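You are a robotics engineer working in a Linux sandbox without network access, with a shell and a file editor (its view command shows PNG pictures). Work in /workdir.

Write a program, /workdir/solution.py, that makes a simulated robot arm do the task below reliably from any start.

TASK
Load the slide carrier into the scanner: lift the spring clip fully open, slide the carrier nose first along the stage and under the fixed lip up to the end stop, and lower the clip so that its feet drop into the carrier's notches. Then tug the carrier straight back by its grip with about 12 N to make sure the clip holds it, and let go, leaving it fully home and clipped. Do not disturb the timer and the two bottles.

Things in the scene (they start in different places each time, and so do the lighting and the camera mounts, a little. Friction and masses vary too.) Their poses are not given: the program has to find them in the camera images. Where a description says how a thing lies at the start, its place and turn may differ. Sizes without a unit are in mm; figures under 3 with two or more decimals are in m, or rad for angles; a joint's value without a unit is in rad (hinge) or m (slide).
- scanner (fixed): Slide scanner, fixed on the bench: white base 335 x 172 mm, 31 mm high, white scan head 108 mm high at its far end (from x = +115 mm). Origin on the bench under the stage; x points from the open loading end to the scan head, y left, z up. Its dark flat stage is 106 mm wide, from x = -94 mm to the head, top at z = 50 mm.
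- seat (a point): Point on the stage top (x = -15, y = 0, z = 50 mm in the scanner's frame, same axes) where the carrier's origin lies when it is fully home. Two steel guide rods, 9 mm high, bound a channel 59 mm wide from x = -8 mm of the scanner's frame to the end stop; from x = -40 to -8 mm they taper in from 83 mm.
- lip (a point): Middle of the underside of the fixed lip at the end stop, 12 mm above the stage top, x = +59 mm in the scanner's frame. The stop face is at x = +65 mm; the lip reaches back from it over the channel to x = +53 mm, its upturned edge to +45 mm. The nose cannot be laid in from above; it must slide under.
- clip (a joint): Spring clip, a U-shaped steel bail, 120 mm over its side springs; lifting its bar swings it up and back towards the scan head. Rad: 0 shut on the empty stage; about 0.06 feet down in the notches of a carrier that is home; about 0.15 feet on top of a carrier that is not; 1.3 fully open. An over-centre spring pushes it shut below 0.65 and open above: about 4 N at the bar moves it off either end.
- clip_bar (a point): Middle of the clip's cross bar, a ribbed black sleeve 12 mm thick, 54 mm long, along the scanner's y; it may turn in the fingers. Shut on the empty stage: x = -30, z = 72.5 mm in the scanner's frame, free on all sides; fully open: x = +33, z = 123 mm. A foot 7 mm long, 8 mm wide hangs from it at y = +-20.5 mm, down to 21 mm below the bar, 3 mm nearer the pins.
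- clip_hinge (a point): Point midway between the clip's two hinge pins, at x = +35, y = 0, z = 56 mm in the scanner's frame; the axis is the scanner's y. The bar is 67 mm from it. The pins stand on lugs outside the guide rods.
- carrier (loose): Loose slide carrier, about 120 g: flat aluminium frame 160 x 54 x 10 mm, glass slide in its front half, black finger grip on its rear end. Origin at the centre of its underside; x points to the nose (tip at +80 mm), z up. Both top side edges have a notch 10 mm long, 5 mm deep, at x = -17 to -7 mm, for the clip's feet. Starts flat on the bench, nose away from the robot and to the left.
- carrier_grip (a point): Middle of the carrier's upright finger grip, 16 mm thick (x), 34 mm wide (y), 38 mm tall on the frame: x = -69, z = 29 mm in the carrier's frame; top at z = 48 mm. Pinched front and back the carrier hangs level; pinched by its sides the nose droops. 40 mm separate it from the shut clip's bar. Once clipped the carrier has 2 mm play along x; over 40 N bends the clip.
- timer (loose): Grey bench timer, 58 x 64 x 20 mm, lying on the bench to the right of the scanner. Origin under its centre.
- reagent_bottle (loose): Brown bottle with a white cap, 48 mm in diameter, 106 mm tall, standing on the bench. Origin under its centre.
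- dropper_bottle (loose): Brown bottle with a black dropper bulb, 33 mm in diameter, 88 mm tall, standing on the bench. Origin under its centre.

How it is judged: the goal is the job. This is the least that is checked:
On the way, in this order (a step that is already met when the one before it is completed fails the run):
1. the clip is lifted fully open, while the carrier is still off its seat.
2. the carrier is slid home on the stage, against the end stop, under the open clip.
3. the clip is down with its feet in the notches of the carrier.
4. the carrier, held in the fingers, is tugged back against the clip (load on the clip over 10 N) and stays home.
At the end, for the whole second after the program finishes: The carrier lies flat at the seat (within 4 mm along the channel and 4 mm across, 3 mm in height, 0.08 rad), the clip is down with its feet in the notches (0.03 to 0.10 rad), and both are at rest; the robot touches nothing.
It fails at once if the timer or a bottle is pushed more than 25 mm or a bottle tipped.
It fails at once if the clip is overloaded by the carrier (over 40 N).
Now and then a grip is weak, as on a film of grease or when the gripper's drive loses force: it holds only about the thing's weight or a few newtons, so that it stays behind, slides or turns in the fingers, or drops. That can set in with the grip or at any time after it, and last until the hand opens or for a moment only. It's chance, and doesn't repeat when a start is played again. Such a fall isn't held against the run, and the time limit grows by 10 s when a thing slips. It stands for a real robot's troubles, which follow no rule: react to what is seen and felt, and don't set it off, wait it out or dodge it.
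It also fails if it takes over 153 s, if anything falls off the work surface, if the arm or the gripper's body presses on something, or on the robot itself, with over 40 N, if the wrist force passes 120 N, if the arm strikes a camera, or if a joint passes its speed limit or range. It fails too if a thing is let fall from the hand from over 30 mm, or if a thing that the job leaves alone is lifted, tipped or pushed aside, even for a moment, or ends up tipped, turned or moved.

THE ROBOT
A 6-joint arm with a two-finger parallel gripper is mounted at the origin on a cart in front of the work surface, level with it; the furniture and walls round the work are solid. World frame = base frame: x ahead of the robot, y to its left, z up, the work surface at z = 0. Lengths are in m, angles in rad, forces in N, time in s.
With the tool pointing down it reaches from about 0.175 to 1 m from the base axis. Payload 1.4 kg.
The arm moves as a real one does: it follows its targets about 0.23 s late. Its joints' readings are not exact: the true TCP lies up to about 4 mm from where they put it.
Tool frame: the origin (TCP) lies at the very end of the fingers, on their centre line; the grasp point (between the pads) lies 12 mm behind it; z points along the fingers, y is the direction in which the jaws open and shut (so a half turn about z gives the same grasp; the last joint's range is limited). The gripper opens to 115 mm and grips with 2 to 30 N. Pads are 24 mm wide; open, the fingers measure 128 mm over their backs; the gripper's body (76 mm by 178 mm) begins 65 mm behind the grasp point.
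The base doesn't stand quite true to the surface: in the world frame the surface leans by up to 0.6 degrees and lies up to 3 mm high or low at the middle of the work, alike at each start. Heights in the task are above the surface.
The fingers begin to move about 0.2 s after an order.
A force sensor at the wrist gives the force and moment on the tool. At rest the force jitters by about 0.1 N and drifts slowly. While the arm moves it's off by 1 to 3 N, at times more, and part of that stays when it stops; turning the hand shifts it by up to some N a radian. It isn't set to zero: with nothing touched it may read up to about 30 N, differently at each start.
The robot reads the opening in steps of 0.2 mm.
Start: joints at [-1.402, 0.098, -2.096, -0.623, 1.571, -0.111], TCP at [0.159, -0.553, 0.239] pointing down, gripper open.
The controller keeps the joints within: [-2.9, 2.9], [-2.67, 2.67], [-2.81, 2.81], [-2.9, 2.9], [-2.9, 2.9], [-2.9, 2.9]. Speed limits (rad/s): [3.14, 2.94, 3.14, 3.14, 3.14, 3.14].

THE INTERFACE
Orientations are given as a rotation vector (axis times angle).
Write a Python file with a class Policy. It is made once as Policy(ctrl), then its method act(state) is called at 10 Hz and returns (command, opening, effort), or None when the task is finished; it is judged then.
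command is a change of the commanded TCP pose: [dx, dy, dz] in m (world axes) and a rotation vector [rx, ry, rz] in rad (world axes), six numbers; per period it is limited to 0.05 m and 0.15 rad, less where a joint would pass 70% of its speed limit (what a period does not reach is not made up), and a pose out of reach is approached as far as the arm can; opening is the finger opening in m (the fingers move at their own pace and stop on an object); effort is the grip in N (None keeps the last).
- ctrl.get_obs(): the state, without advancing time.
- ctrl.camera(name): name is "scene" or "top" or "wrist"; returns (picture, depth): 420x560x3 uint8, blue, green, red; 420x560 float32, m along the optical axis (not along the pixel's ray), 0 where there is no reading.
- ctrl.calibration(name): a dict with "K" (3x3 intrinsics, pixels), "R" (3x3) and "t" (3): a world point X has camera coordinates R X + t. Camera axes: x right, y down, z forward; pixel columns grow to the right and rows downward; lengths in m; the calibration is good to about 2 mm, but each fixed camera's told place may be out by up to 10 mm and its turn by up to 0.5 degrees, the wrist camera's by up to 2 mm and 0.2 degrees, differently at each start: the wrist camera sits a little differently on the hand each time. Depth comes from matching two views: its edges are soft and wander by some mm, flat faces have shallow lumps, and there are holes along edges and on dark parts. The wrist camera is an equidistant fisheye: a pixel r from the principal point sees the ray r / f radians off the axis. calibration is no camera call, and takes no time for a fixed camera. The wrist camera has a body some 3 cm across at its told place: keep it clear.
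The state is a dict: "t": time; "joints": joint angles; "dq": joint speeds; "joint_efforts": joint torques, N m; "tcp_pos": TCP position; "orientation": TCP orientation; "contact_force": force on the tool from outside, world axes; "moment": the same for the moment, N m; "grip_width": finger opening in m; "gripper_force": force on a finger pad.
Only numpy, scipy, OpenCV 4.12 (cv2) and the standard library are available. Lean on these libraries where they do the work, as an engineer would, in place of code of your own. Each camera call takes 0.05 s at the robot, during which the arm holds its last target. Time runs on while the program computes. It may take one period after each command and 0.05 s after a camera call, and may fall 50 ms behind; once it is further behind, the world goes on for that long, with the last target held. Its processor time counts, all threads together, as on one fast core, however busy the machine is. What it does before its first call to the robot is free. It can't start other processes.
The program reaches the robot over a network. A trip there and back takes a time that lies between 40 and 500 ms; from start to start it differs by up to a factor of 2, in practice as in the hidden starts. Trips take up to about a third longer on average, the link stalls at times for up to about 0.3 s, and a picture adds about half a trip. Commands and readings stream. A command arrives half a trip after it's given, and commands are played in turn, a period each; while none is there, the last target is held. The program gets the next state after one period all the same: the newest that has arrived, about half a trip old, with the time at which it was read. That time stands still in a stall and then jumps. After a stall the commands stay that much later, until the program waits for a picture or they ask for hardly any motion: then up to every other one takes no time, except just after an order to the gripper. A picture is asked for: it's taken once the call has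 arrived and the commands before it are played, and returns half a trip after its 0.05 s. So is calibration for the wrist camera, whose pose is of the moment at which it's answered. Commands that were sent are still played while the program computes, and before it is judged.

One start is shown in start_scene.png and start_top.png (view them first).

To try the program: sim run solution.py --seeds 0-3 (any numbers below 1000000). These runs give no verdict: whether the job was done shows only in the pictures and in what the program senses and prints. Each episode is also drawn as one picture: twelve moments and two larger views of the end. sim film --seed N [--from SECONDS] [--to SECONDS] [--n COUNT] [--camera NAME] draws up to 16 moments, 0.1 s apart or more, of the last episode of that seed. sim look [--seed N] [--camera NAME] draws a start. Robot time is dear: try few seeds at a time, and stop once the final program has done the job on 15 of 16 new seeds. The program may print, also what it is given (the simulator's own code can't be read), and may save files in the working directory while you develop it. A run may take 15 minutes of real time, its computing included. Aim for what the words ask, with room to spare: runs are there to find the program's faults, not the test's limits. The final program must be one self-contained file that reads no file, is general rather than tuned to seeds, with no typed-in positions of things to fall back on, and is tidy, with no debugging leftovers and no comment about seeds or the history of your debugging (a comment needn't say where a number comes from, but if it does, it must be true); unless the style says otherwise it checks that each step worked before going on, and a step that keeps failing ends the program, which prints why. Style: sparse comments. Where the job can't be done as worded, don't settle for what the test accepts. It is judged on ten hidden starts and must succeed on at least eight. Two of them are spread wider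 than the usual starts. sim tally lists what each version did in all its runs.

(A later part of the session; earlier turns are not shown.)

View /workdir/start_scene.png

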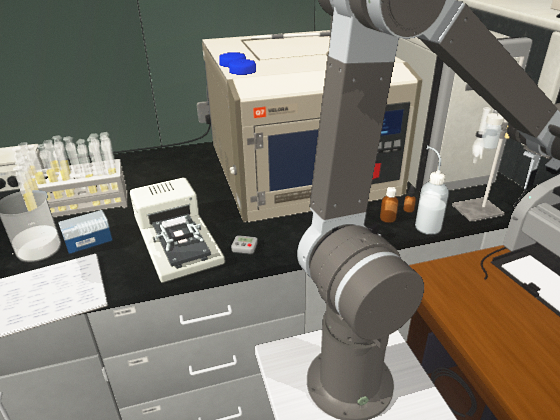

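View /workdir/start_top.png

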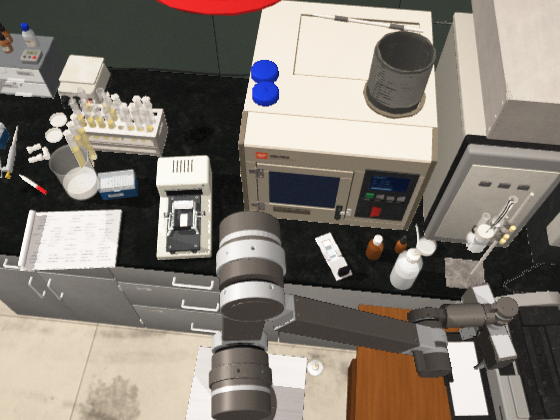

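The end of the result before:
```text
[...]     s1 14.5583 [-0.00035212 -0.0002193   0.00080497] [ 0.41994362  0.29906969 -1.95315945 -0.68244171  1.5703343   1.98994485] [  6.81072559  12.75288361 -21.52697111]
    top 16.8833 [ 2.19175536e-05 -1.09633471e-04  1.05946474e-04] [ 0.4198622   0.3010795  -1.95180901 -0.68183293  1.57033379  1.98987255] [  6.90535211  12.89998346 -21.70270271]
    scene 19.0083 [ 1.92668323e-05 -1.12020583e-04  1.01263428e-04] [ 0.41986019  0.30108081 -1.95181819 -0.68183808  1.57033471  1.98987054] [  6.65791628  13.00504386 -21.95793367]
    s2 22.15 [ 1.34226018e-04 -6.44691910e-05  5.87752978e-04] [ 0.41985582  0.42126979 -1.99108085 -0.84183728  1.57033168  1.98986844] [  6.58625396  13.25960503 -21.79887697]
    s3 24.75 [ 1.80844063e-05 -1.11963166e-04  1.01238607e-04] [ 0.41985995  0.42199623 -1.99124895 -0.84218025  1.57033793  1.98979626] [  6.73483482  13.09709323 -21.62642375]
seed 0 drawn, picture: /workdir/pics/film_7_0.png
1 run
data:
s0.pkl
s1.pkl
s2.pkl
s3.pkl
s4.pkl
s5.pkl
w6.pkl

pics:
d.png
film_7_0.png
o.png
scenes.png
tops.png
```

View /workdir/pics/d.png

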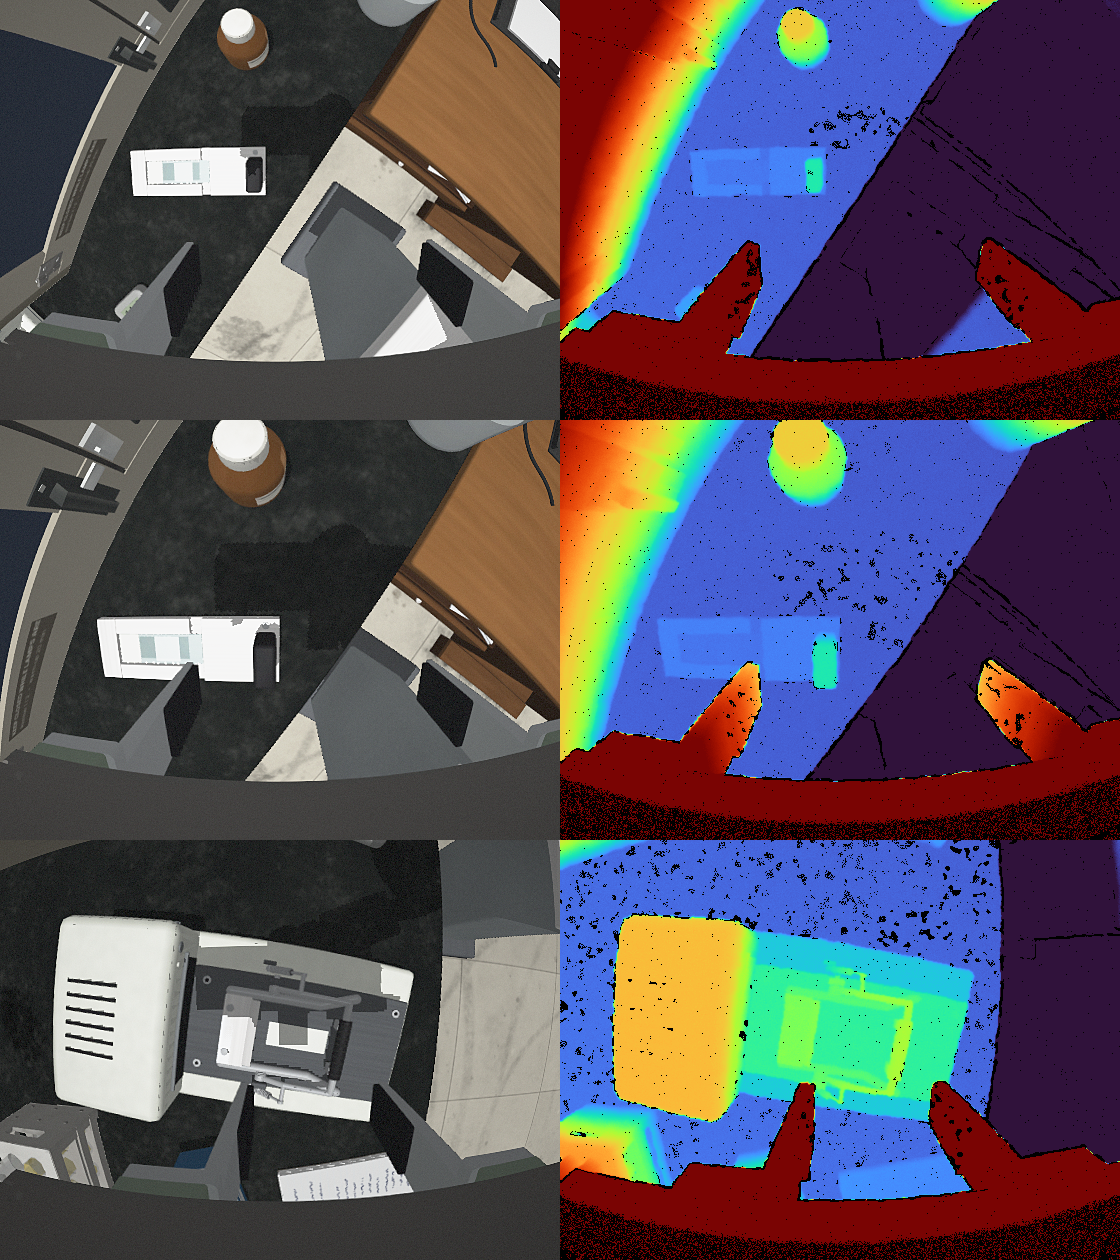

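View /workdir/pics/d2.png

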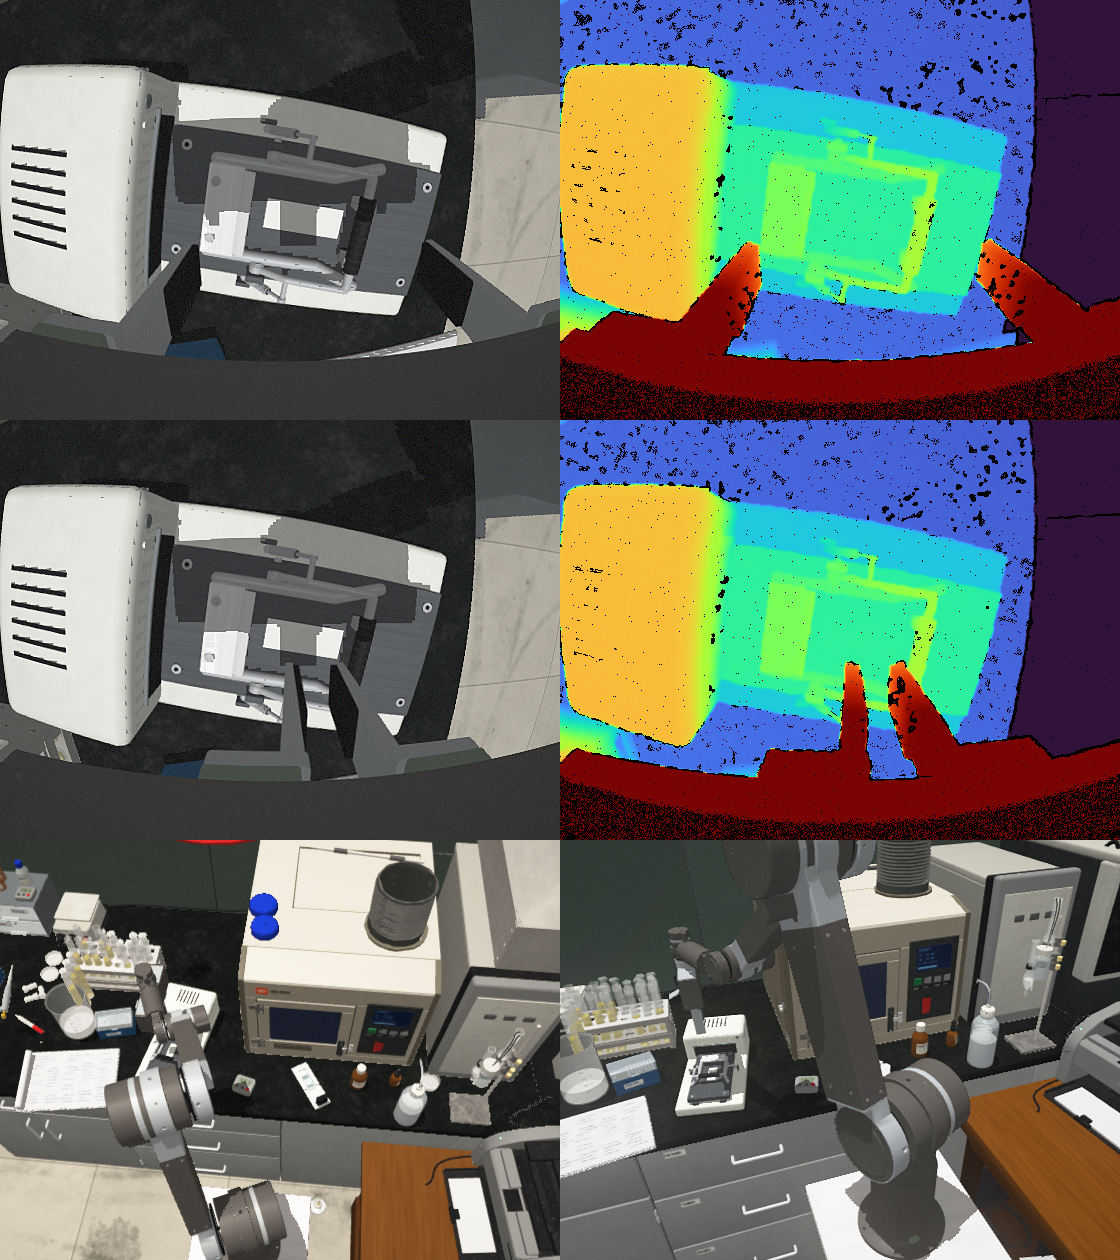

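```bash
cd /workdir; cat >> u.py <<'E'
def proj(X,c):
    P=X@c['R'].T+c['t'];r=np.hypot(P[...,0],P[...,1])+1e-12;th=np.arctan2(r,P[...,2]);K=c['K']
    return np.stack([K[0,2]+K[0,0]*th*P[...,0]/r,K[1,2]+K[1,1]*th*P[...,1]/r],-1)
def rect(d,pose,z,xr,yr,res=.0004):
    x,y=np.meshgrid(np.arange(*xr,res),np.arange(yr[1],yr[0],-res))
    c,s=np.cos(pose[2]),np.sin(pose[2])
    X=np.stack([pose[0]+c*x-s*y,pose[1]+s*x+c*y,0*x+z],-1)
    uv=proj(X,d[1]).astype('f4')
    o=cv2.remap(d[0][0],uv[...,0],uv[...,1],cv2.INTER_CUBIC)
    Z=cloud(d,1)[...,2].astype('f4');zz=cv2.remap(Z,uv[...,0],uv[...,1],cv2.INTER_NEAREST)
    zz=cv2.applyColorMap(np.clip((zz-z+.03)/.06*255,0,255).astype('u1'),cv2.COLORMAP_TURBO)
    for im in (o,zz):
      for xx in np.arange(np.ceil(xr[0]/.02)*.02,xr[1],.02):
        cv2.putText(im,'%d'%round(xx*1e3),(int((xx-xr[0])/res),10),0,.35,(0,255,255))
        for yy in np.arange(np.ceil(yr[0]/.02)*.02,yr[1],.02):
            cv2.circle(im,(int(round((xx-xr[0])/res)),int(round((yr[1]-yy)/res))),1,(0,0,255),-1)
    return o,zz
E
cat > v.py <<'E'
from u import *
from scipy.spatial.transform import Rotation as Ro
d=pickle.load(open('data/w6.pkl','rb'))
for n in ['s1','s2','s3']:
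    W=cloud(d[n],1);ok=d[n][0][1]>0
    near=np.hypot(W[...,0]-.6,W[...,1]-.32)<.2
    for lo,hi in [(-.01,.01),(.025,.037),(.045,.055),(.1,.115)]:
        m=(ok&near&(W[...,2]>lo)&(W[...,2]<hi)).astype('u1');m=cv2.morphologyEx(m,cv2.MORPH_OPEN,np.ones((5,5)))>0
        P=W[m];A=np.c_[P[:,:2]-P[:,:2].mean(0),np.ones(len(P))];k=np.linalg.lstsq(A,P[:,2])[0]
        print(n,k.round(4),np.std(A@k-P[:,2]).round(4),cv2.minAreaRect(P[:,:2].astype('f4')*1000))
W=cloud(d['s3'],1);st=d['s3_st'];R=Ro.from_rotvec(st['orientation']).as_matrix();T=(W-st['tcp_pos'])@R
m=(d['s3'][0][1]>0)&(abs(T[...,0])<.04)
for z in np.arange(-.09,.012,.005):
    k=m&(abs(T[...,2]-z)<.0025)
    for sg in (1,-1):
        p=T[k&(T[...,1]*sg>0)]
        if len(p)>3: print('%.3f'%z,sg,len(p),(np.percentile(p[:,1],[3,97])*1e3).round(1),(np.percentile(p[:,0],[3,97])*1e3).round(1))
print(st['grip_width'])
for st,p,w in d['log']: print('%.2f'%st['t'],((p-st['tcp_pos'])*1e3).round(1),st['contact_force'].round(1),w,round(st['grip_width'],4)) if st['t']<5 or st['t']>19 else 0
E
python3 v.py
```

View /workdir/pics/film_7_0.png

```text
s1 [0.0072 0.009  0.0046] 0.0008 ((574.4135131835938, 321.0613708496094), (398.9385986328125, 348.6170654296875), 87.93209838867188)
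s1 [0.0028 0.001  0.0347] 0.0016 ((563.80859375, 364.7035217285156), (263.15313720703125, 221.0257110595703), 81.01841735839844)
s1 [0.0019 0.0173 0.0536] 0.0012 ((535.8572387695312, 304.3301696777344), (78.36823272705078, 165.3886260986328), 76.21733093261719)
s1 [0.029  0.0069 0.1124] 0.002 ((722.0122680664062, 292.7051086425781), (174.3065643310547, 119.96009826660156), 79.26966857910156)
s2 [0.0074 0.0091 0.0039] 0.0008 ((559.6356201171875, 307.5855712890625), (315.4132080078125, 381.51470947265625), 10.330022811889648)
s2 [0.0054 0.0049 0.0344] 0.0015 ((544.3889770507812, 343.465576171875), (250.93310546875, 221.81011962890625), 89.6329345703125)
s2 [0.0037 0.0083 0.0535] 0.0012 ((555.3624877929688, 317.4036560058594), (131.7001495361328, 207.3239288330078), 85.19261932373047)
s2 [0.0326 0.0073 0.1117] 0.002 ((723.4134521484375, 293.4800109863281), (176.3622283935547, 124.7744140625), 80.74212646484375)
s3 [0.0072 0.0091 0.0039] 0.0008 ((569.0230712890625, 313.4919738769531), (337.59326171875, 356.75128173828125), 0.5398067235946655)
s3 [0.0075 0.0095 0.0343] 0.0013 ((557.571044921875, 320.93548583984375), (174.52423095703125, 224.65081787109375), 80.49432373046875)
s3 [0.0046 0.0078 0.0535] 0.0012 ((556.26318359375, 318.41583251953125), (128.9356689453125, 207.83404541015625), 85.74427032470703)
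s3 [0.0344 0.006  0.1117] 0.0021 ((723.455322265625, 293.3521423339844), (175.34332275390625, 122.86023712158203), 80.1132583618164)
-0.090 1 1172 [11.6 36.7] [14.4 19.1]
-0.090 -1 1522 [-56.9 -10.5] [14.1 19.1]
-0.085 1 919 [11.6 35.6] [11.4 19. ]
-0.085 -1 1031 [-42.2 -10.5] [11.6 19. ]
-0.080 1 211 [11.2 40. ] [ 6.  17.5]
-0.080 -1 99 [-77.8  -8.3] [ 4.3 17.7]
-0.075 1 334 [11.2 39.9] [ 1.9 13.1]
-0.075 -1 106 [-92.9  -8.4] [ 0.5 14.1]
-0.070 1 385 [11.4 18.5] [-1.8 12.1]
-0.070 -1 219 [-75.8  -9.6] [-1.9 12.2]
-0.065 1 368 [11.4 19.2] [-5.8 12.1]
-0.065 -1 207 [-71.7  -9.5] [-7.  12.2]
-0.060 1 371 [11.5 19.6] [-8.2 11.9]
-0.060 -1 176 [-73.   -8.7] [-11.6  12. ]
-0.055 1 335 [11.5 18.7] [-9.2 11.9]
-0.055 -1 137 [-16.2  -8. ] [-1.9 12. ]
-0.050 1 579 [ 8.8 16.7] [-10.3  11.8]
-0.050 -1 256 [-15.3  -7. ] [-2.1 11.9]
-0.045 1 313 [ 8.6 17.1] [-10.5  11.8]
-0.045 -1 141 [-15.3  -6.5] [-2.8 11.8]
-0.040 1 245 [ 8.6 29.1] [-14.   11.8]
-0.040 -1 152 [-15.1  -5.8] [-6.3 11.8]
-0.035 1 227 [ 8.6 16.7] [-14.1  11.7]
-0.035 -1 121 [-27.9  -5.4] [-17.2  11.9]
-0.030 1 173 [ 8.6 17.1] [-12.3  11.9]
-0.030 -1 103 [-15.1  -5.5] [-17.1  11.9]
-0.025 1 120 [ 8.4 18.3] [-12.7  11.7]
-0.025 -1 79 [-14.3  -4.4] [-21.1  11.6]
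-0.020 1 129 [ 8.2 19.1] [-18.7  11.6]
-0.020 -1 72 [-13.7  -6.2] [-6.6 11.4]
-0.015 1 127 [ 8.3 17.5] [-12.6  11.5]
-0.015 -1 78 [-13.8  -3.5] [-20.6  11.4]
-0.010 1 117 [ 8.4 18. ] [-17.3  11.7]
-0.010 -1 60 [-14.2  -6. ] [-5.  11.3]
-0.005 1 75 [ 8.5 23.1] [-34.2  11.9]
-0.005 -1 42 [-13.7  -5.5] [-0.3 11.4]
0.000 1 29 [ 9.1 38.6] [-28.5  10.4]
0.000 -1 20 [-13.4  -6.2] [0.8 9.7]
0.005 1 22 [10.  37.2] [-25.1   8.7]
0.005 -1 13 [-14.6  -7. ] [-19.7   8.9]
0.010 1 12 [10.7 23.6] [-36.    7.6]
0.010 -1 8 [-13.9  -3.2] [-12.6   5.8]
0.015936
0.00 [1.  3.  0.2] [  6.6  13.  -21.8] 0.115 0.115
0.00 [ 3.9 11.8  0.9] [  6.6  13.  -21.8] 0.115 0.115
0.00 [ 8.7 26.   2.1] [  6.6  13.  -21.8] 0.115 0.115
0.01 [15.1 45.1  3.6] [  6.4  13.  -21.7] 0.115 0.115
0.11 [22.8 68.1  5.4] [  6.5  13.1 -21.7] 0.115 0.115
0.21 [31.5 94.2  7.4] [  6.6  13.  -21.7] 0.115 0.115
0.37 [ 40.8 122.    9.6] [  6.5  13.  -21.9] 0.115 0.115
0.45 [ 50.3 150.4  11.4] [  6.8  12.8 -21.4] 0.115 0.115
0.55 [ 58.7 175.6  13.3] [  6.3  12.7 -22.5] 0.115 0.115
0.64 [ 65.2 194.9  15.3] [  6.2  13.6 -21.6] 0.115 0.115
0.73 [ 69.3 207.4  16.4] [  5.4  12.  -21.9] 0.115 0.115
0.83 [ 70.1 210.6  16.4] [  5.2  12.  -21.7] 0.115 0.115
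0.90 [ 70.4 212.1  16.2] [  5.7  12.  -22.1] 0.115 0.115
1.00 [ 65.7 198.8  14.8] [  6.8  13.  -22.7] 0.115 0.115
1.09 [ 58.9 178.9  13. ] [  6.3  13.  -21.7] 0.115 0.115
1.19 [ 52.3 153.9  10. ] [  6.8  12.7 -21.9] 0.115 0.115
1.32 [ 47.5 122.5   4.9] [  5.4  13.4 -22.3] 0.115 0.115
1.43 [ 50.5 104.   -0.5] [  6.8  12.8 -23.5] 0.115 0.115
1.56 [55.6 82.6 -7.2] [  5.7  13.9 -21.5] 0.115 0.115
1.66 [ 67.2  74.6 -13.5] [  7.2  13.2 -21. ] 0.115 0.115
1.72 [ 83.5  77.8 -19.4] [  7.2  14.6 -21.8] 0.115 0.115
1.82 [ 98.9  78.  -25.4] [  6.4  13.6 -22.4] 0.115 0.115
1.92 [114.2  82.4 -30.5] [  7.1  13.1 -21.4] 0.115 0.115
2.08 [124.2  85.1 -33.3] [  6.3  12.8 -22.1] 0.115 0.115
2.17 [129.6  87.9 -35. ] [  5.7  12.9 -22.1] 0.115 0.115
2.27 [126.5  85.6 -34.2] [  6.1  13.4 -21. ] 0.115 0.115
2.36 [116.7  78.7 -31.1] [  5.8  13.3 -22.1] 0.115 0.115
2.39 [111.6  75.2 -29.4] [  5.9  12.2 -22.5] 0.115 0.115
2.49 [ 94.9  63.9 -24.7] [  5.2  13.1 -22.3] 0.115 0.115
2.58 [ 79.8  54.1 -20.7] [  5.8  12.8 -21.4] 0.115 0.115
2.66 [ 64.6  43.9 -16.6] [  6.8  13.2 -21.8] 0.115 0.115
2.76 [ 47.1  32.1 -11.7] [  7.6  14.6 -23. ] 0.115 0.115
2.98 [16.4 10.9 -2.8] [  6.8  12.5 -21.5] 0.115 0.115
3.06 [10.1  6.5 -1.2] [  6.9  13.3 -21.2] 0.115 0.115
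3.16 [ 5.   3.2 -0.4] [  6.3  13.1 -22.4] 0.115 0.115
3.27 [ 2.3  1.6 -0.5] [  6.6  13.1 -21.7] 0.115 0.115
3.38 [ 1.2  1.  -0.7] [  6.1  12.8 -21.9] 0.115 0.115
3.43 [ 0.8  0.8 -0.7] [  6.3  13.1 -21.6] 0.115 0.115
3.52 [ 0.5  0.6 -0.5] [  6.6  13.1 -22.1] 0.115 0.115
3.62 [ 0.8  0.1 -2.2] [  6.3  13.1 -22. ] 0.115 0.115
19.01 [-0.   0.1 -1.3] [  6.7  13.  -22. ] 0.115 0.06
19.96 [-0.   0.1 -4.8] [  6.8  13.  -21.6] 0.115 0.06
20.03 [ -0.    0.1 -10.4] [  6.9  12.9 -21.7] 0.115 0.06
20.13 [ -0.    0.1 -17.6] [  6.6  13.  -21.6] 0.115 0.06
20.32 [ -0.    0.1 -26. ] [  6.8  12.9 -21.5] 0.115 0.06
20.38 [ -0.    0.1 -35.1] [  6.8  13.  -21.7] 0.115 0.06
20.48 [ -0.    0.1 -44.2] [  6.7  13.  -21.7] 0.115 0.06
20.58 [  0.    0.1 -52.3] [  6.8  13.  -21.6] 0.115 0.06
20.69 [ -0.6  -0.1 -58.6] [  7.3  13.  -21.6] 0.115 0.0697
20.79 [ -0.7  -0.2 -61. ] [  6.6  12.6 -21.6] 0.115 0.0849
20.92 [ -0.3   0.  -57.4] [  6.2  12.7 -22.3] 0.115 0.1048
21.02 [ -0.1   0.1 -51.3] [  6.5  13.2 -21.5] 0.115 0.1138
21.11 [ -0.1   0.1 -43.8] [  8.   13.1 -20.9] 0.115 0.1148
21.21 [ -0.1   0.1 -35.3] [  7.1  12.4 -21.1] 0.115 0.115
21.33 [  0.    0.1 -24.6] [  7.6  13.2 -21.7] 0.115 0.115
21.43 [  0.    0.1 -16.9] [  6.6  13.2 -21.6] 0.115 0.115
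21.53 [  0.1   0.2 -10.4] [  6.   13.5 -21.5] 0.115 0.115
21.63 [ 0.1  0.2 -5.7] [  7.   13.2 -22. ] 0.115 0.115
21.68 [ 0.1  0.2 -4.4] [  6.6  13.1 -22. ] 0.115 0.115
21.77 [-0.   0.1 -2.5] [  6.9  13.3 -21.8] 0.115 0.115
21.88 [-0.2  0.1 -1.6] [  6.8  12.9 -21.9] 0.115 0.115
22.00 [-0.2  0.  -1. ] [  6.6  13.2 -21.3] 0.115 0.115
22.10 [-0.1  0.1 -0.7] [  6.8  13.1 -21.3] 0.115 0.115
22.15 [-0.1  0.1 -0.6] [  6.6  13.3 -21.8] 0.115 0.115
22.15 [-0.1  0.1 -0.6] [  6.6  13.3 -21.8] 0.016 0.115
23.69 [-0.   0.1 -0.1] [  6.8  13.  -21.7] 0.016 0.115
23.79 [-0.   0.1 -0.1] [  6.7  13.2 -21.6] 0.016 0.115
23.88 [-0.   0.1 -0.1] [  6.8  13.2 -21. ] 0.016 0.115
23.98 [-0.   0.1 -0.1] [  6.7  13.  -21.6] 0.016 0.115
24.03 [-0.   0.1 -0.1] [  6.8  12.9 -21.7] 0.016 0.115
24.04 [-0.   0.1 -0.1] [  6.7  13.2 -21.7] 0.016 0.115
24.14 [-0.   0.1 -0.1] [  6.8  13.1 -21.6] 0.016 0.115
24.24 [-0.   0.1 -0.1] [  6.9  13.  -21.7] 0.016 0.115
24.38 [-0.   0.1 -0.1] [  6.7  13.2 -21.8] 0.016 0.1086
24.60 [-0.   0.1 -0.1] [  6.9  13.2 -21.6] 0.016 0.0742
24.68 [-0.   0.1 -0.1] [  6.9  13.2 -21.6] 0.016 0.061
24.75 [-0.   0.1 -0.1] [  6.7  13.1 -21.6] 0.016 0.0503
```

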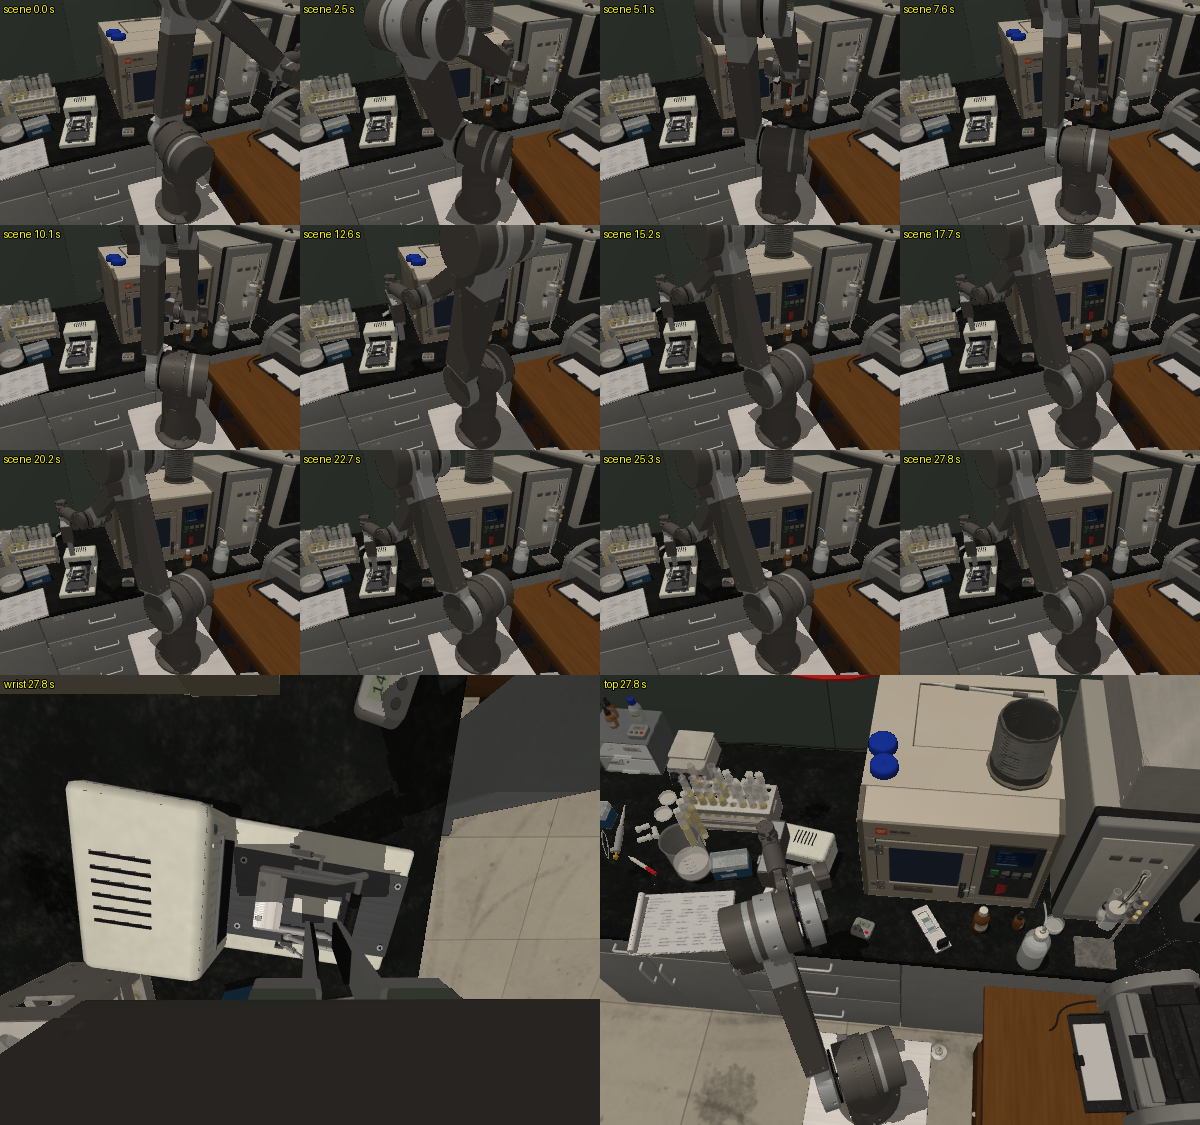

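```bash
cd /workdir; cat > v.py <<'E'
from u import *
d=pickle.load(open('data/w6.pkl','rb'))
a=np.radians(-9.7);pose=(.5555,.3215,a)
o,z=rect(d['s2'],pose,.0535,(-.13,.17),(-.1,.1),.0003)
o=(255*(o/255.)**.7).astype('u1')
cv2.imwrite('pics/d.png',np.vstack([o,z]))
o,z=rect(d['c2'],(.46,-.15,.55),.0115,(-.13,.13),(-.08,.08),.0003)
cv2.imwrite('pics/d2.png',np.vstack([o,z]))
for n in ['c1','c2']:
    W=cloud(d[n],1);ok=d[n][0][1]>0
    near=np.hypot(W[...,0]-.48,W[...,1]+.15)<.1
    for lo,hi in [(-.01,.004),(.006,.015),(.04,.055)]:
        m=(ok&near&(W[...,2]>lo)&(W[...,2]<hi)).astype('u1');m=cv2.morphologyEx(m,cv2.MORPH_OPEN,np.ones((5,5)))>0
        P=W[m];A=np.c_[P[:,:2]-P[:,:2].mean(0),np.ones(len(P))];k=np.linalg.lstsq(A,P[:,2])[0]
        print(n,k.round(4),np.std(A@k-P[:,2]).round(4),cv2.minAreaRect(P[:,:2].astype('f4')*1000))
E
python3 v.py
```

View /workdir/pics/d.png

View /workdir/pics/d2.png

```text
c1 [0.0043 0.0037 0.0025] 0.0008 ((469.1825866699219, -154.91659545898438), (175.8430633544922, 199.51974487304688), 23.684274673461914)
c1 [-0.0055 -0.0003  0.0114] 0.0019 ((498.6094970703125, -135.524658203125), (152.3677978515625, 56.177635192871094), 32.96066665649414)
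c1 [0.0287 0.0676 0.0493] 0.0018 ((442.8111877441406, -172.499267578125), (15.464017868041992, 32.813377380371094), 34.642578125)
c2 [0.0049 0.005  0.0015] 0.0007 ((481.1953430175781, -152.4517822265625), (194.5077362060547, 197.22154235839844), 87.77803802490234)
c2 [-0.0044 -0.0041  0.0105] 0.0017 ((498.2525329589844, -136.24850463867188), (153.62969970703125, 56.21827697753906), 33.2485237121582)
c2 [-0.027   0.0042  0.0483] 0.0018 ((442.9156494140625, -171.43438720703125), (16.046550750732422, 35.8869743347168), 31.79330062866211)
```

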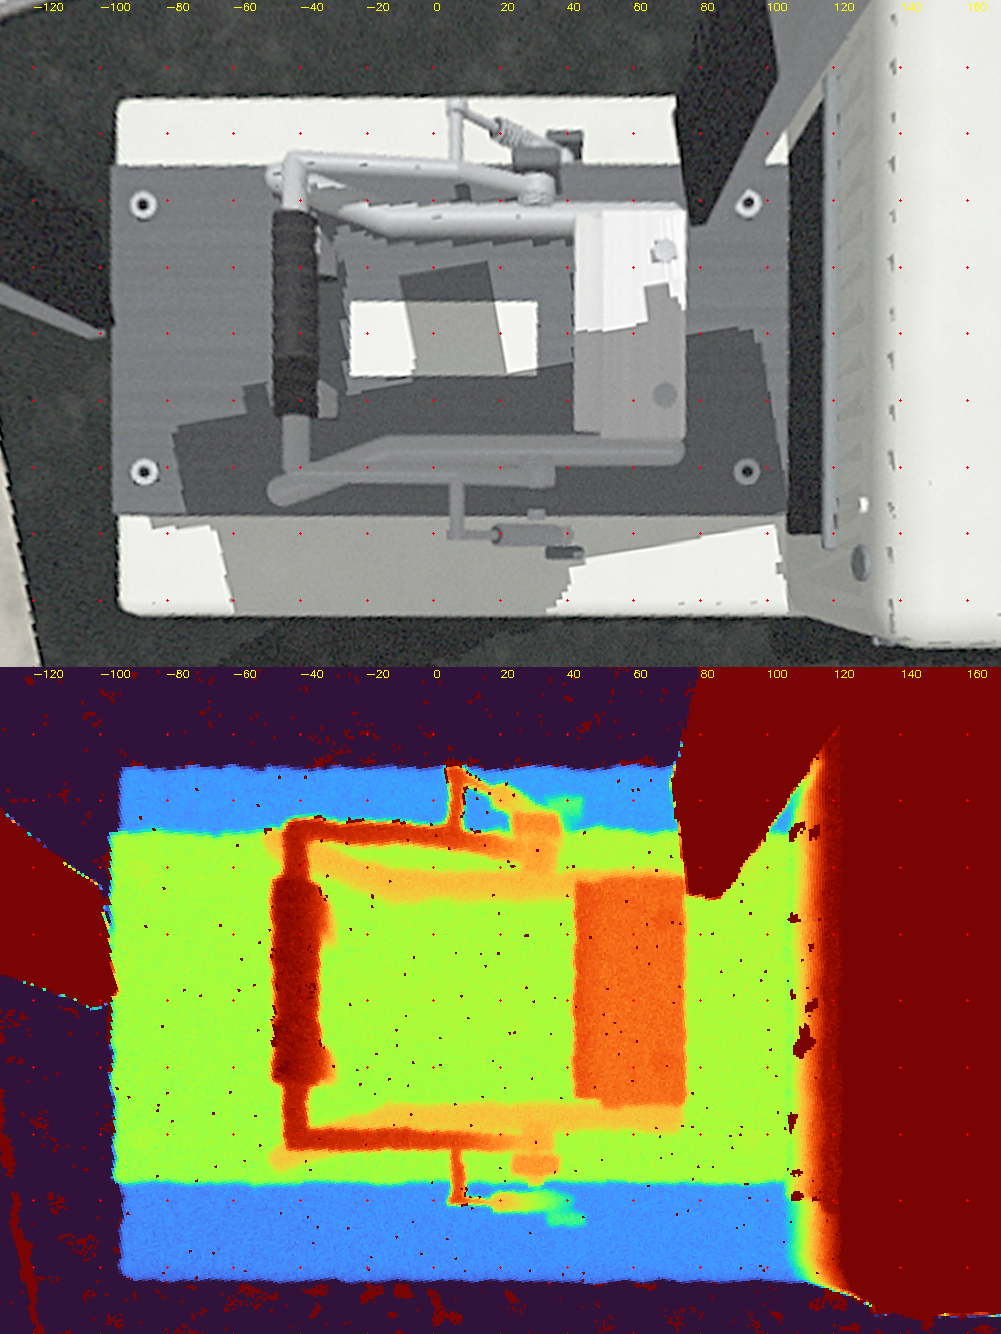

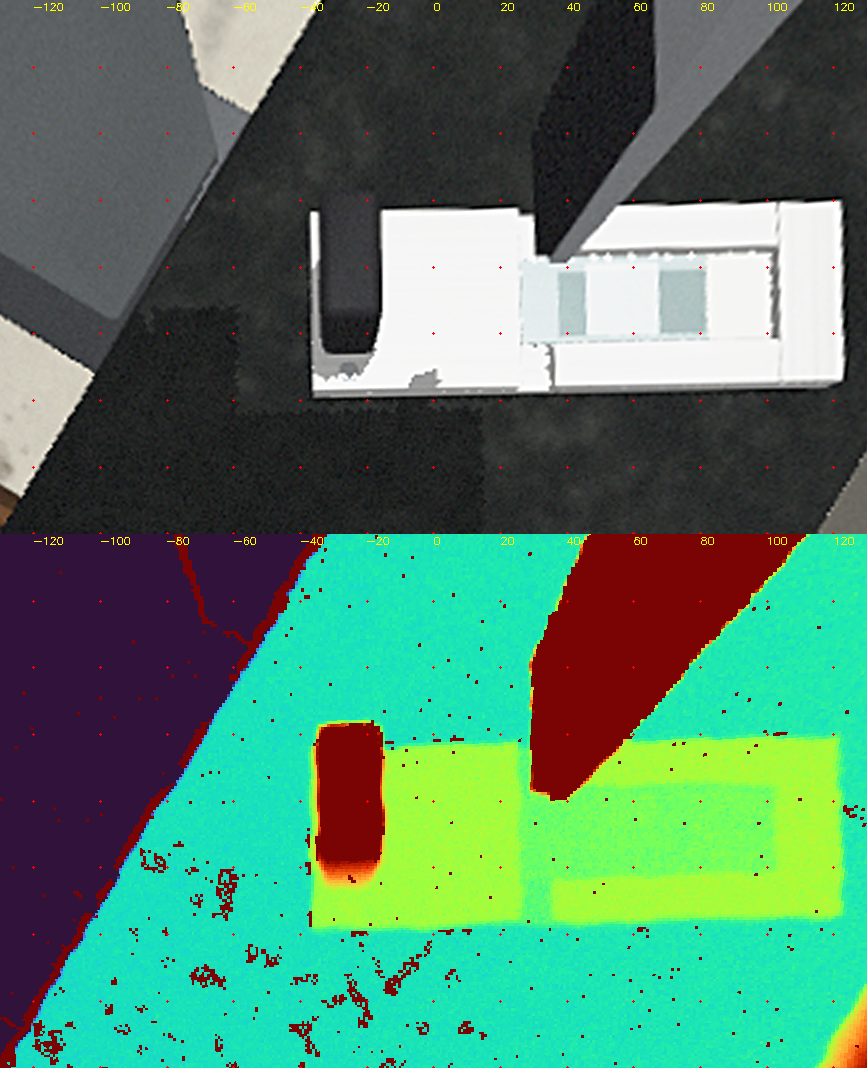

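```bash
cd /workdir; cat > p1.py <<'E'
"""Load the slide carrier into the scanner, clip it, and check the clip with a tug."""
import cv2
import numpy as np
from scipy.ndimage import map_coordinates, uniform_filter1d
from scipy.optimize import least_squares
from scipy.spatial.transform import Rotation, Slerp

cv2.setNumThreads(1)
MM = 1e-3

# Geometry in each thing's own frame, in mm. Rectangles are (x0, x1, y0, y1).
STAGE_Z = 50
SEAT = (-15, 0, STAGE_Z)
HINGE = np.array([35, 0, 56])
BAR_ARM, BAR_RADIUS, BAR_SHUT_ELEVATION = 67.06, 6, 0.2486
CLIP_OPEN, CLIP_LATCHED = 1.3, 0.06
GRIP_X, GRIP_THICK, BAR_THICK = -69, 16, 12
SCANNER_RELIEF = [((-104, 239, -90, 90), 31), ((-98, 115, -57, 57), 50),
                  ((-52, 78, 28, 72), 60), ((-52, 78, -72, -28), 60),
                  ((41, 80, -40, 40), 67), ((104, 239, -90, 90), 110)]

# A face is its height, flat patches on it, and edges as (start, end, outward normal).
STAGE_FACE = (STAGE_Z,
              [(-88, -56, -46, 46), (-14, 38, -22, 22), (82, 100, -32, 32)],
              [((-88, 53), (-6, 53), (0, 1)), ((-88, -53), (-6, -53), (0, -1)),
               ((58, 53), (100, 53), (0, 1)), ((58, -53), (100, -53), (0, -1)),
               ((-94, -48), (-94, 48), (-1, 0))])
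CARRIER_FACE = (10,
                [(-54, -22, -22, 22), (0, 76, 17, 23), (0, 76, -23, -17), (66, 76, -17, 17)],
                [((-76, 27), (-21, 27), (0, 1)), ((-76, -27), (-21, -27), (0, -1)),
                 ((-3, 27), (76, 27), (0, 1)), ((-3, -27), (76, -27), (0, -1)),
                 ((80, -22), (80, 22), (1, 0))])
GRIP_FACE = (48, [],
             [((-77, -13), (-77, 13), (-1, 0)), ((-61, -13), (-61, 13), (1, 0))])


class Failure(Exception):
    pass


def pose(xyz=(0, 0, 0), rotvec=(0, 0, 0)):
    T = np.eye(4)
    T[:3, :3] = Rotation.from_rotvec(rotvec).as_matrix()
    T[:3, 3] = xyz
    return T


def shift(x=0, y=0, z=0):
    """Translation given in mm."""
    return pose(np.array([x, y, z]) * MM)


def apply(T, points):
    return points @ T[:3, :3].T + T[:3, 3]


def local(T, points):
    """World points in the frame T, in mm."""
    return (points - T[:3, 3]) @ T[:3, :3] / MM


def rotvec_of(T):
    return Rotation.from_matrix(T[:3, :3]).as_rotvec()


def yaw_of(T):
    return np.arctan2(T[1, 0], T[0, 0])


def inside(points, rect):
    x, y = points[..., 0], points[..., 1]
    return (x > rect[0]) & (x < rect[1]) & (y > rect[2]) & (y < rect[3])


class View:
    """A picture as an organised cloud of world points."""

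    def __init__(self, picture, depth, K, camera, fisheye):
        self.K, self.camera = K, camera
        v, u = np.indices(depth.shape, dtype=np.float32)
        x, y = (u - K[0, 2]) / K[0, 0], (v - K[1, 2]) / K[1, 1]
        if fisheye:
            r = np.hypot(x, y) + 1e-9
            x, y = x * np.tan(r) / r, y * np.tan(r) / r
        self.cloud = apply(camera, np.dstack([x * depth, y * depth, depth]))
        self.valid = depth > 0
        self.grey = cv2.cvtColor(picture, cv2.COLOR_BGR2GRAY)

    def mask_hand(self, tool, opening):
        x, y, z = np.moveaxis(local(tool, self.cloud), -1, 0)
        finger = (abs(x) < 17) & (abs(abs(y) - opening / MM / 2 - 3) < 8) & (z < 4)
        hand = (finger | ((z < -55) & (abs(x) < 60) & (abs(y) < 110))) & self.valid
        self.valid &= cv2.dilate(hand.astype(np.uint8), np.ones((5, 5))) == 0

    def sample(self, points):
        """What the wrist camera measured along the rays to some world points (NaN if nothing)."""
        p = local(self.camera, points)
        r = np.hypot(p[..., 0], p[..., 1]) + 1e-9
        scale = self.K[0, 0] * np.arctan2(r, p[..., 2]) / r
        at = [self.K[1, 2] + scale * p[..., 1], self.K[0, 2] + scale * p[..., 0]]
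        seen = np.stack([map_coordinates(self.cloud[..., k], at, order=1) for k in range(3)], -1)
        seen[map_coordinates(self.valid, at, order=1, output=float) < 0.99] = np.nan
        return seen


def fit_plane(points, tolerance):
    """Robust z = a x + b y + c. Returns (a, b, c) and the inlier mask."""
    A = np.c_[points[:, :2], np.ones(len(points))]
    picks = np.random.default_rng(0).integers(len(points), size=(100, 3))
    guesses = (np.linalg.pinv(A[picks]) @ points[picks, 2:])[..., 0]
    plane = guesses[(abs(guesses @ A.T - points[:, 2]) < tolerance).sum(1).argmax()]
    for _ in range(3):
        good = abs(A @ plane - points[:, 2]) < tolerance
        plane = np.linalg.lstsq(A[good], points[good, 2], rcond=None)[0]
    return plane, good


def above_bench(view):
    """The view's points with heights taken above the bench, and their grey levels."""
    points, grey = view.cloud[view.valid], view.grey[view.valid]
    near = (abs(points[:, 2]) < 0.03) & (points[:, 0] > 0.25) & (grey < 80)
    if near.sum() > 500:
        plane, _ = fit_plane(points[near][::near.sum() // 500], 0.004)
        points = points - np.outer(points[:, :2] @ plane[:2] + plane[2], [0, 0, 1])
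    return points, grey


def match(layers, window, cell, yaws):
    """Best planar pose of a template. A layer is (points, rectangle, hole or None, weight)."""
    corner = np.array([window[0], window[2]])
    shape = (int((window[1] - window[0]) / cell), int((window[3] - window[2]) / cell))
    maps = []
    for points, *_ in layers:
        hits = np.histogram2d(*points[:, :2].T, shape, np.c_[corner, corner + np.array(shape) * cell])[0]
        maps.append((hits > 0).astype(np.float32))
    half = int(max(np.hypot(max(-r[0], r[1]), r[3]) for _, r, _, _ in layers) * MM / cell) + 1
    grid = np.moveaxis(np.mgrid[-half:half + 1, -half:half + 1], 0, -1) * cell / MM
    best = (-np.inf, None)
    for yaw in yaws:
        turned = grid @ pose(rotvec=(0, 0, yaw))[:2, :2]
        score = 0
        for image, (_, rect, hole, weight) in zip(maps, layers):
            kernel = inside(turned, rect) & ~inside(turned, hole or (0, 0, 0, 0))
            kernel = (kernel * weight / kernel.sum()).astype(np.float32)
            score = score + cv2.filter2D(image, -1, kernel, borderType=cv2.BORDER_CONSTANT)
        if score.max() > best[0]:
            xy = corner + (np.array(np.unravel_index(score.argmax(), shape)) + 0.5) * cell
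            best = (score.max(), pose((*xy, 0), (0, 0, yaw)))
    return best


def window_round(T, radius):
    return T[0, 3] - radius, T[0, 3] + radius, T[1, 3] - radius, T[1, 3] + radius


def match_scanner(view, window, cell, yaws):
    points, _ = above_bench(view)
    z = points[:, 2] / MM
    score, T = match([(points[abs(z - 108) < 14], (115, 235, -86, 86), None, 0.4),
                      (points[(z > 21) & (z < 85)], (-100, 110, -86, 86), None, 0.6),
                      (points[(z > 21) & (z < 125)], (-125, 260, -111, 111), (-104, 239, -90, 90), -0.7)],
                     window, cell, yaws)
    return T if score > 0.5 else None


def match_carrier(view, scanner, window, cell, yaws, clearance):
    """Rough carrier pose among points at least `clearance` mm above the bench or scanner."""
    points, grey = above_bench(view)
    keep = inside(points, window) & (abs(points[:, 2] - 0.06) < 0.08)
    points, grey = points[keep], grey[keep]
    level = pose((*scanner[:2, 3], 0), (0, 0, yaw_of(scanner)))
    p = local(level, points)
    ground = np.zeros(len(p))
    for rect, top in SCANNER_RELIEF:
        ground[inside(p, rect)] = top
    height = p[:, 2] - ground
    height[inside(p, (5, 240, -90, 90)) & (p[:, 2] > 80)] = -np.inf
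    pale = (grey > 85) & (height > np.where(ground > 0, 5, clearance)) & (p[:, 2] < 100)
    score, T = match([(points[pale], (-58, 80, -27, 27), None, 0.75),
                      (points[(height > 28) & (grey < 85)], (-77, -61, -17, 17), None, 0.25),
                      (points[pale], (-100, 100, -47, 47), (-84, 84, -31, 31), -0.75)],
                     window, cell, yaws)
    if score < 0.4:
        return None
    top = view.cloud[view.valid][keep][pale]
    top = local(T, top)[inside(local(T, top), (-58, 80, -27, 27))]
    return onto_plane(T, fit_plane(top[::len(top) // 500 + 1], 2.5)[0], CARRIER_FACE[0])


def onto_plane(T, plane, height):
    """Tilt and raise the frame T so that its face at `height` lies in a plane given in T."""
    a, b, c = plane
    tilt = Rotation.align_vectors([[-a, -b, 1]], [[0, 0, 1]])[0].as_rotvec()
    return T @ shift(z=c) @ pose(rotvec=tilt) @ shift(z=-height)


def edge_offsets(view, T, face, reach):
    """Rows of (x, y, nx, ny, offset): where the face ends, measured outward from its edges."""
    height, _, edges = face
    steps = np.arange(-reach - 2, reach + 2.01, 0.25)
    rows = []
    for start, end, normal in edges:
        spots = np.linspace(start, end, int(np.hypot(*np.subtract(end, start)) / 2))
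        xy = spots[:, None] + steps[:, None] * np.array(normal)
        rays = apply(T, np.dstack([xy, np.full(xy.shape[:2], height)]) * MM)
        drop = height - local(T, view.sample(rays))[..., 2]
        for spot, line in zip(spots, drop):
            for k in np.flatnonzero((line[7:-8] < 2.5) & (line[8:-7] >= 2.5)) + 7:
                if abs(line[k - 7]) < 2.5:
                    rows.append((*spot, *normal, np.interp(2.5, line[k:k + 2], steps[k:k + 2])))
                    break
    return np.reshape(rows, (-1, 5))


def refine(view, T, faces, reaches=(12, 5, 3)):
    """Fit a pose to a wrist view: height and tilt from the first face, the rest from all edges."""
    height, patches, _ = faces[0]
    spots = np.vstack([np.mgrid[x0:x1:2., y0:y1:2.].reshape(2, -1).T for x0, x1, y0, y1 in patches])
    spots = np.c_[spots, np.full(len(spots), height)] * MM
    for reach in reaches:
        seen = local(T, view.sample(apply(T, spots)))
        seen = seen[abs(seen[:, 2] - height) < 3 * reach]
        if len(seen) < 0.25 * len(spots):
            return None
        plane, flat = fit_plane(seen, 1.2)
        T = onto_plane(T, plane, height)
        x, y, nx, ny, offset = np.vstack([edge_offsets(view, T, face, reach) for face in faces]).T
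        if (ny != 0).sum() < 25 or (nx != 0).sum() < 6:
            return None
        A = np.c_[nx, ny, (x * ny - y * nx) / 100, np.ones(len(x))]
        fit = least_squares(lambda q: np.r_[A @ q - offset, q[3]], np.zeros(4), loss="soft_l1", f_scale=0.4)
        T = T @ pose((fit.x[0] * MM, fit.x[1] * MM, 0), (0, 0, fit.x[2] / 100))
    DEBUG.append((fit.x.round(2), len(x), np.median(abs(fit.fun)).round(2), round(flat.sum() / len(spots),2)))
    return T if np.median(abs(fit.fun)) < 1 and flat.sum() > 0.2 * len(spots) else None

DEBUG = []


def bar_at(angle):
    a = BAR_SHUT_ELEVATION + angle
    return HINGE + BAR_ARM * np.array([-np.cos(a), 0, np.sin(a)])


def clip_angle(view, scanner):
    p = local(scanner, view.cloud[view.valid])
    p = p[(abs(p[:, 1]) < 14) & (p[:, 2] > 66) & (abs(np.hypot(*(p - HINGE)[:, ::2].T) - BAR_ARM) < 7)]
    angles = np.arange(-0.06, 1.42, 0.005)
    votes = []
    for angle in angles:
        d = p - bar_at(angle)
        towards = local(scanner, view.camera[:3, 3]) - bar_at(angle)
        facing = d[:, ::2] @ towards[::2] > 0.5 * BAR_RADIUS * np.hypot(*towards[::2])
        votes.append(np.exp(-(np.hypot(d[:, 0], d[:, 2]) - BAR_RADIUS) ** 2 / 2)[facing].sum())
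    return angles[np.argmax(votes)] if max(votes) > 25 else None
E
cat > t1.py <<'E'
from p1 import *
import pickle,time
def mk(d,fish,st=None):
    (im,dep),c=d;T=np.eye(4);T[:3,:3]=c['R'];T[:3,3]=c['t']
    v=View(im,dep,c['K'],np.linalg.inv(T),fish)
    if st: v.mask_hand(pose(st['tcp_pos'],st['orientation']),st['grip_width'])
    return v
def sh(T): return None if T is None else ((T[:3,3]*1e3).round(1),Rotation.from_matrix(T[:3,:3]).as_euler('xyz').round(4))
WIN=(.2,1.,-.8,.8)
if __name__=='__main__':
  for k in range(6):
    d=pickle.load(open(f'data/s{k}.pkl','rb'))
    for n in ['scene','top']:
        t=time.process_time();v=mk(d[n],0);S=match_scanner(v,WIN,.008,np.arange(-1,1.01,.07));t1=time.process_time()
        print(k,n,sh(S),round(t1-t,2),sh(match_carrier(v,S,WIN,.006,np.arange(-1.5,1.6,.1),-15)),round(time.process_time()-t1,2))
  d=pickle.load(open('data/w6.pkl','rb'))
  S0=match_scanner(mk(d['scene'],0),WIN,.008,np.arange(-1,1.01,.07));print(sh(S0))
  for n in ['s1','s2','s3']:
    t=time.process_time();v=mk(d[n],1,d[n+'_st']);S=match_scanner(v,window_round(S0,.3),.005,yaw_of(S0)+np.arange(-.15,.16,.03));print(sh(S))
    S=refine(v,S,[STAGE_FACE]);print(n,sh(S),DEBUG[-1],clip_angle(v,S),time.process_time()-t)
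  C0=match_carrier(mk(d['top'],0),S,WIN,.006,np.arange(-1.5,1.6,.1),-15);print(sh(C0))
  for n in ['c1','c2']:
    t=time.process_time();v=mk(d[n],1,d[n+'_st']);C=match_carrier(v,S,window_round(C0,.2),.004,np.arange(-1.6,2.4,.08),4);print(sh(C))
    C=refine(v,C,[CARRIER_FACE,GRIP_FACE]);print(n,sh(C),DEBUG[-1],time.process_time()-t)
E
OMP_NUM_THREADS=1 python3 t1.py
```

```text
0 scene (array([580., 316.,   0.]), array([0.  , 0.  , 0.05])) 0.17 (array([647. , 540.9,  63.6]), array([-0.002 ,  0.0099,  1.5   ])) 0.25
0 top (array([580., 300.,   0.]), array([0.  , 0.  , 0.05])) 0.16 (array([ 490.9, -167.1,   -5.6]), array([0.0024, 0.0133, 0.8   ])) 0.24
1 scene (array([548., 308.,   0.]), array([0.  , 0.  , 0.19])) 0.17 (array([665. , 546.8,  62.8]), array([-0.0049,  0.0154,  1.2   ])) 0.25
1 top (array([540., 324.,   0.]), array([0.  , 0.  , 0.12])) 0.15 (array([489.7, -52. , -10. ]), array([0.143 , 0.0866, 0.4062])) 0.24
2 scene (array([524., 316.,   0.]), array([ 0.  ,  0.  , -0.16])) 0.16 (array([826.6, 492.7,  59.6]), array([-0.5977, -0.0055,  1.5017])) 0.24
2 top (array([540., 308.,   0.]), array([ 0.  ,  0.  , -0.16])) 0.16 (array([658.1, 529.1,  69.9]), array([ 9.48e-02, -6.00e-04,  1.50e+00])) 0.25
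3 scene (array([540., 308.,   0.]), array([ 0.  ,  0.  , -0.16])) 0.16 (array([652.7, 534.9,  62. ]), array([0.0231, 0.0165, 1.4002])) 0.24
3 top (array([556., 316.,   0.]), array([ 0.  ,  0.  , -0.23])) 0.16 (array([ 5.088e+02, -1.369e+02,  4.000e-01]), array([0.0243, 0.0119, 0.6001])) 0.24
4 scene (array([516., 252.,   0.]), array([ 0.  ,  0.  , -0.16])) 0.16 (array([820.6, 492.6,  51.9]), array([0.0416, 0.0459, 1.501 ])) 0.25
4 top (array([524., 244.,   0.]), array([ 0.  ,  0.  , -0.16])) 0.16 (array([465.9, -57.3, -11. ]), array([ 0.2027, -0.0045,  0.5995])) 0.24
5 scene (array([564., 308.,   0.]), array([ 0.  ,  0.  , -0.09])) 0.16 (array([835. , 492.9,  52.3]), array([-0.1988, -0.0068,  1.5007])) 0.24
5 top (array([564., 300.,   0.]), array([ 0.  ,  0.  , -0.09])) 0.16 (array([ 478.3, -226. ,  -10.9]), array([0.1275, 0.0149, 0.501 ])) 0.24
(array([540., 316.,   0.]), array([ 0.  ,  0.  , -0.23]))
(array([547.5, 323.5,   0. ]), array([ 0.  ,  0.  , -0.17]))
s1 (array([552.8, 320.4,   4.6]), array([ 0.01  , -0.0058, -0.1712])) (array([-0.01, -0.  ,  0.02, -1.73]), 131, np.float64(0.38), np.float64(0.92)) -0.010000000000000023 0.12827266599999998
(array([547.5, 323.5,   0. ]), array([ 0.  ,  0.  , -0.17]))
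s2 (array([552.7, 320.1,   4.1]), array([ 0.0108, -0.0058, -0.1698])) (array([ 0.01, -0.  ,  0.  , -1.43]), 122, np.float64(0.24), np.float64(0.97)) -0.010000000000000023 0.12954631299999964
(array([547.5, 323.5,   0. ]), array([ 0.  ,  0.  , -0.17]))
s3 (array([552.9, 320.2,   4.1]), array([ 0.0111, -0.0062, -0.1694])) (array([-0.02, -0.02, -0.01, -1.27]), 133, np.float64(0.27), np.float64(0.96)) -0.010000000000000023 0.12994246199999981
(array([ 503.6, -136.9,   -3.6]), array([-0.0276, -0.0552,  0.6008]))
(array([ 501.6, -135. ,    2. ]), array([-0.002 ,  0.0058,  0.56  ]))
c1 (array([ 501. , -135.2,    2.9]), array([ 0.0058, -0.0069,  0.5725])) (array([ 0.  ,  0.  ,  0.  , -0.94]), 164, np.float64(0.48), np.float64(0.98)) 0.2005067709999997
(array([ 501.6, -134.9,    1.5]), array([-0.0014, -0.0028,  0.56  ]))
c2 (array([ 501.1, -136. ,    1.7]), array([ 0.    , -0.0061,  0.5733])) (array([-0.05,  0.01, -0.01, -0.66]), 148, np.float64(0.4), np.float64(0.96)) 0.20934373200000067
```

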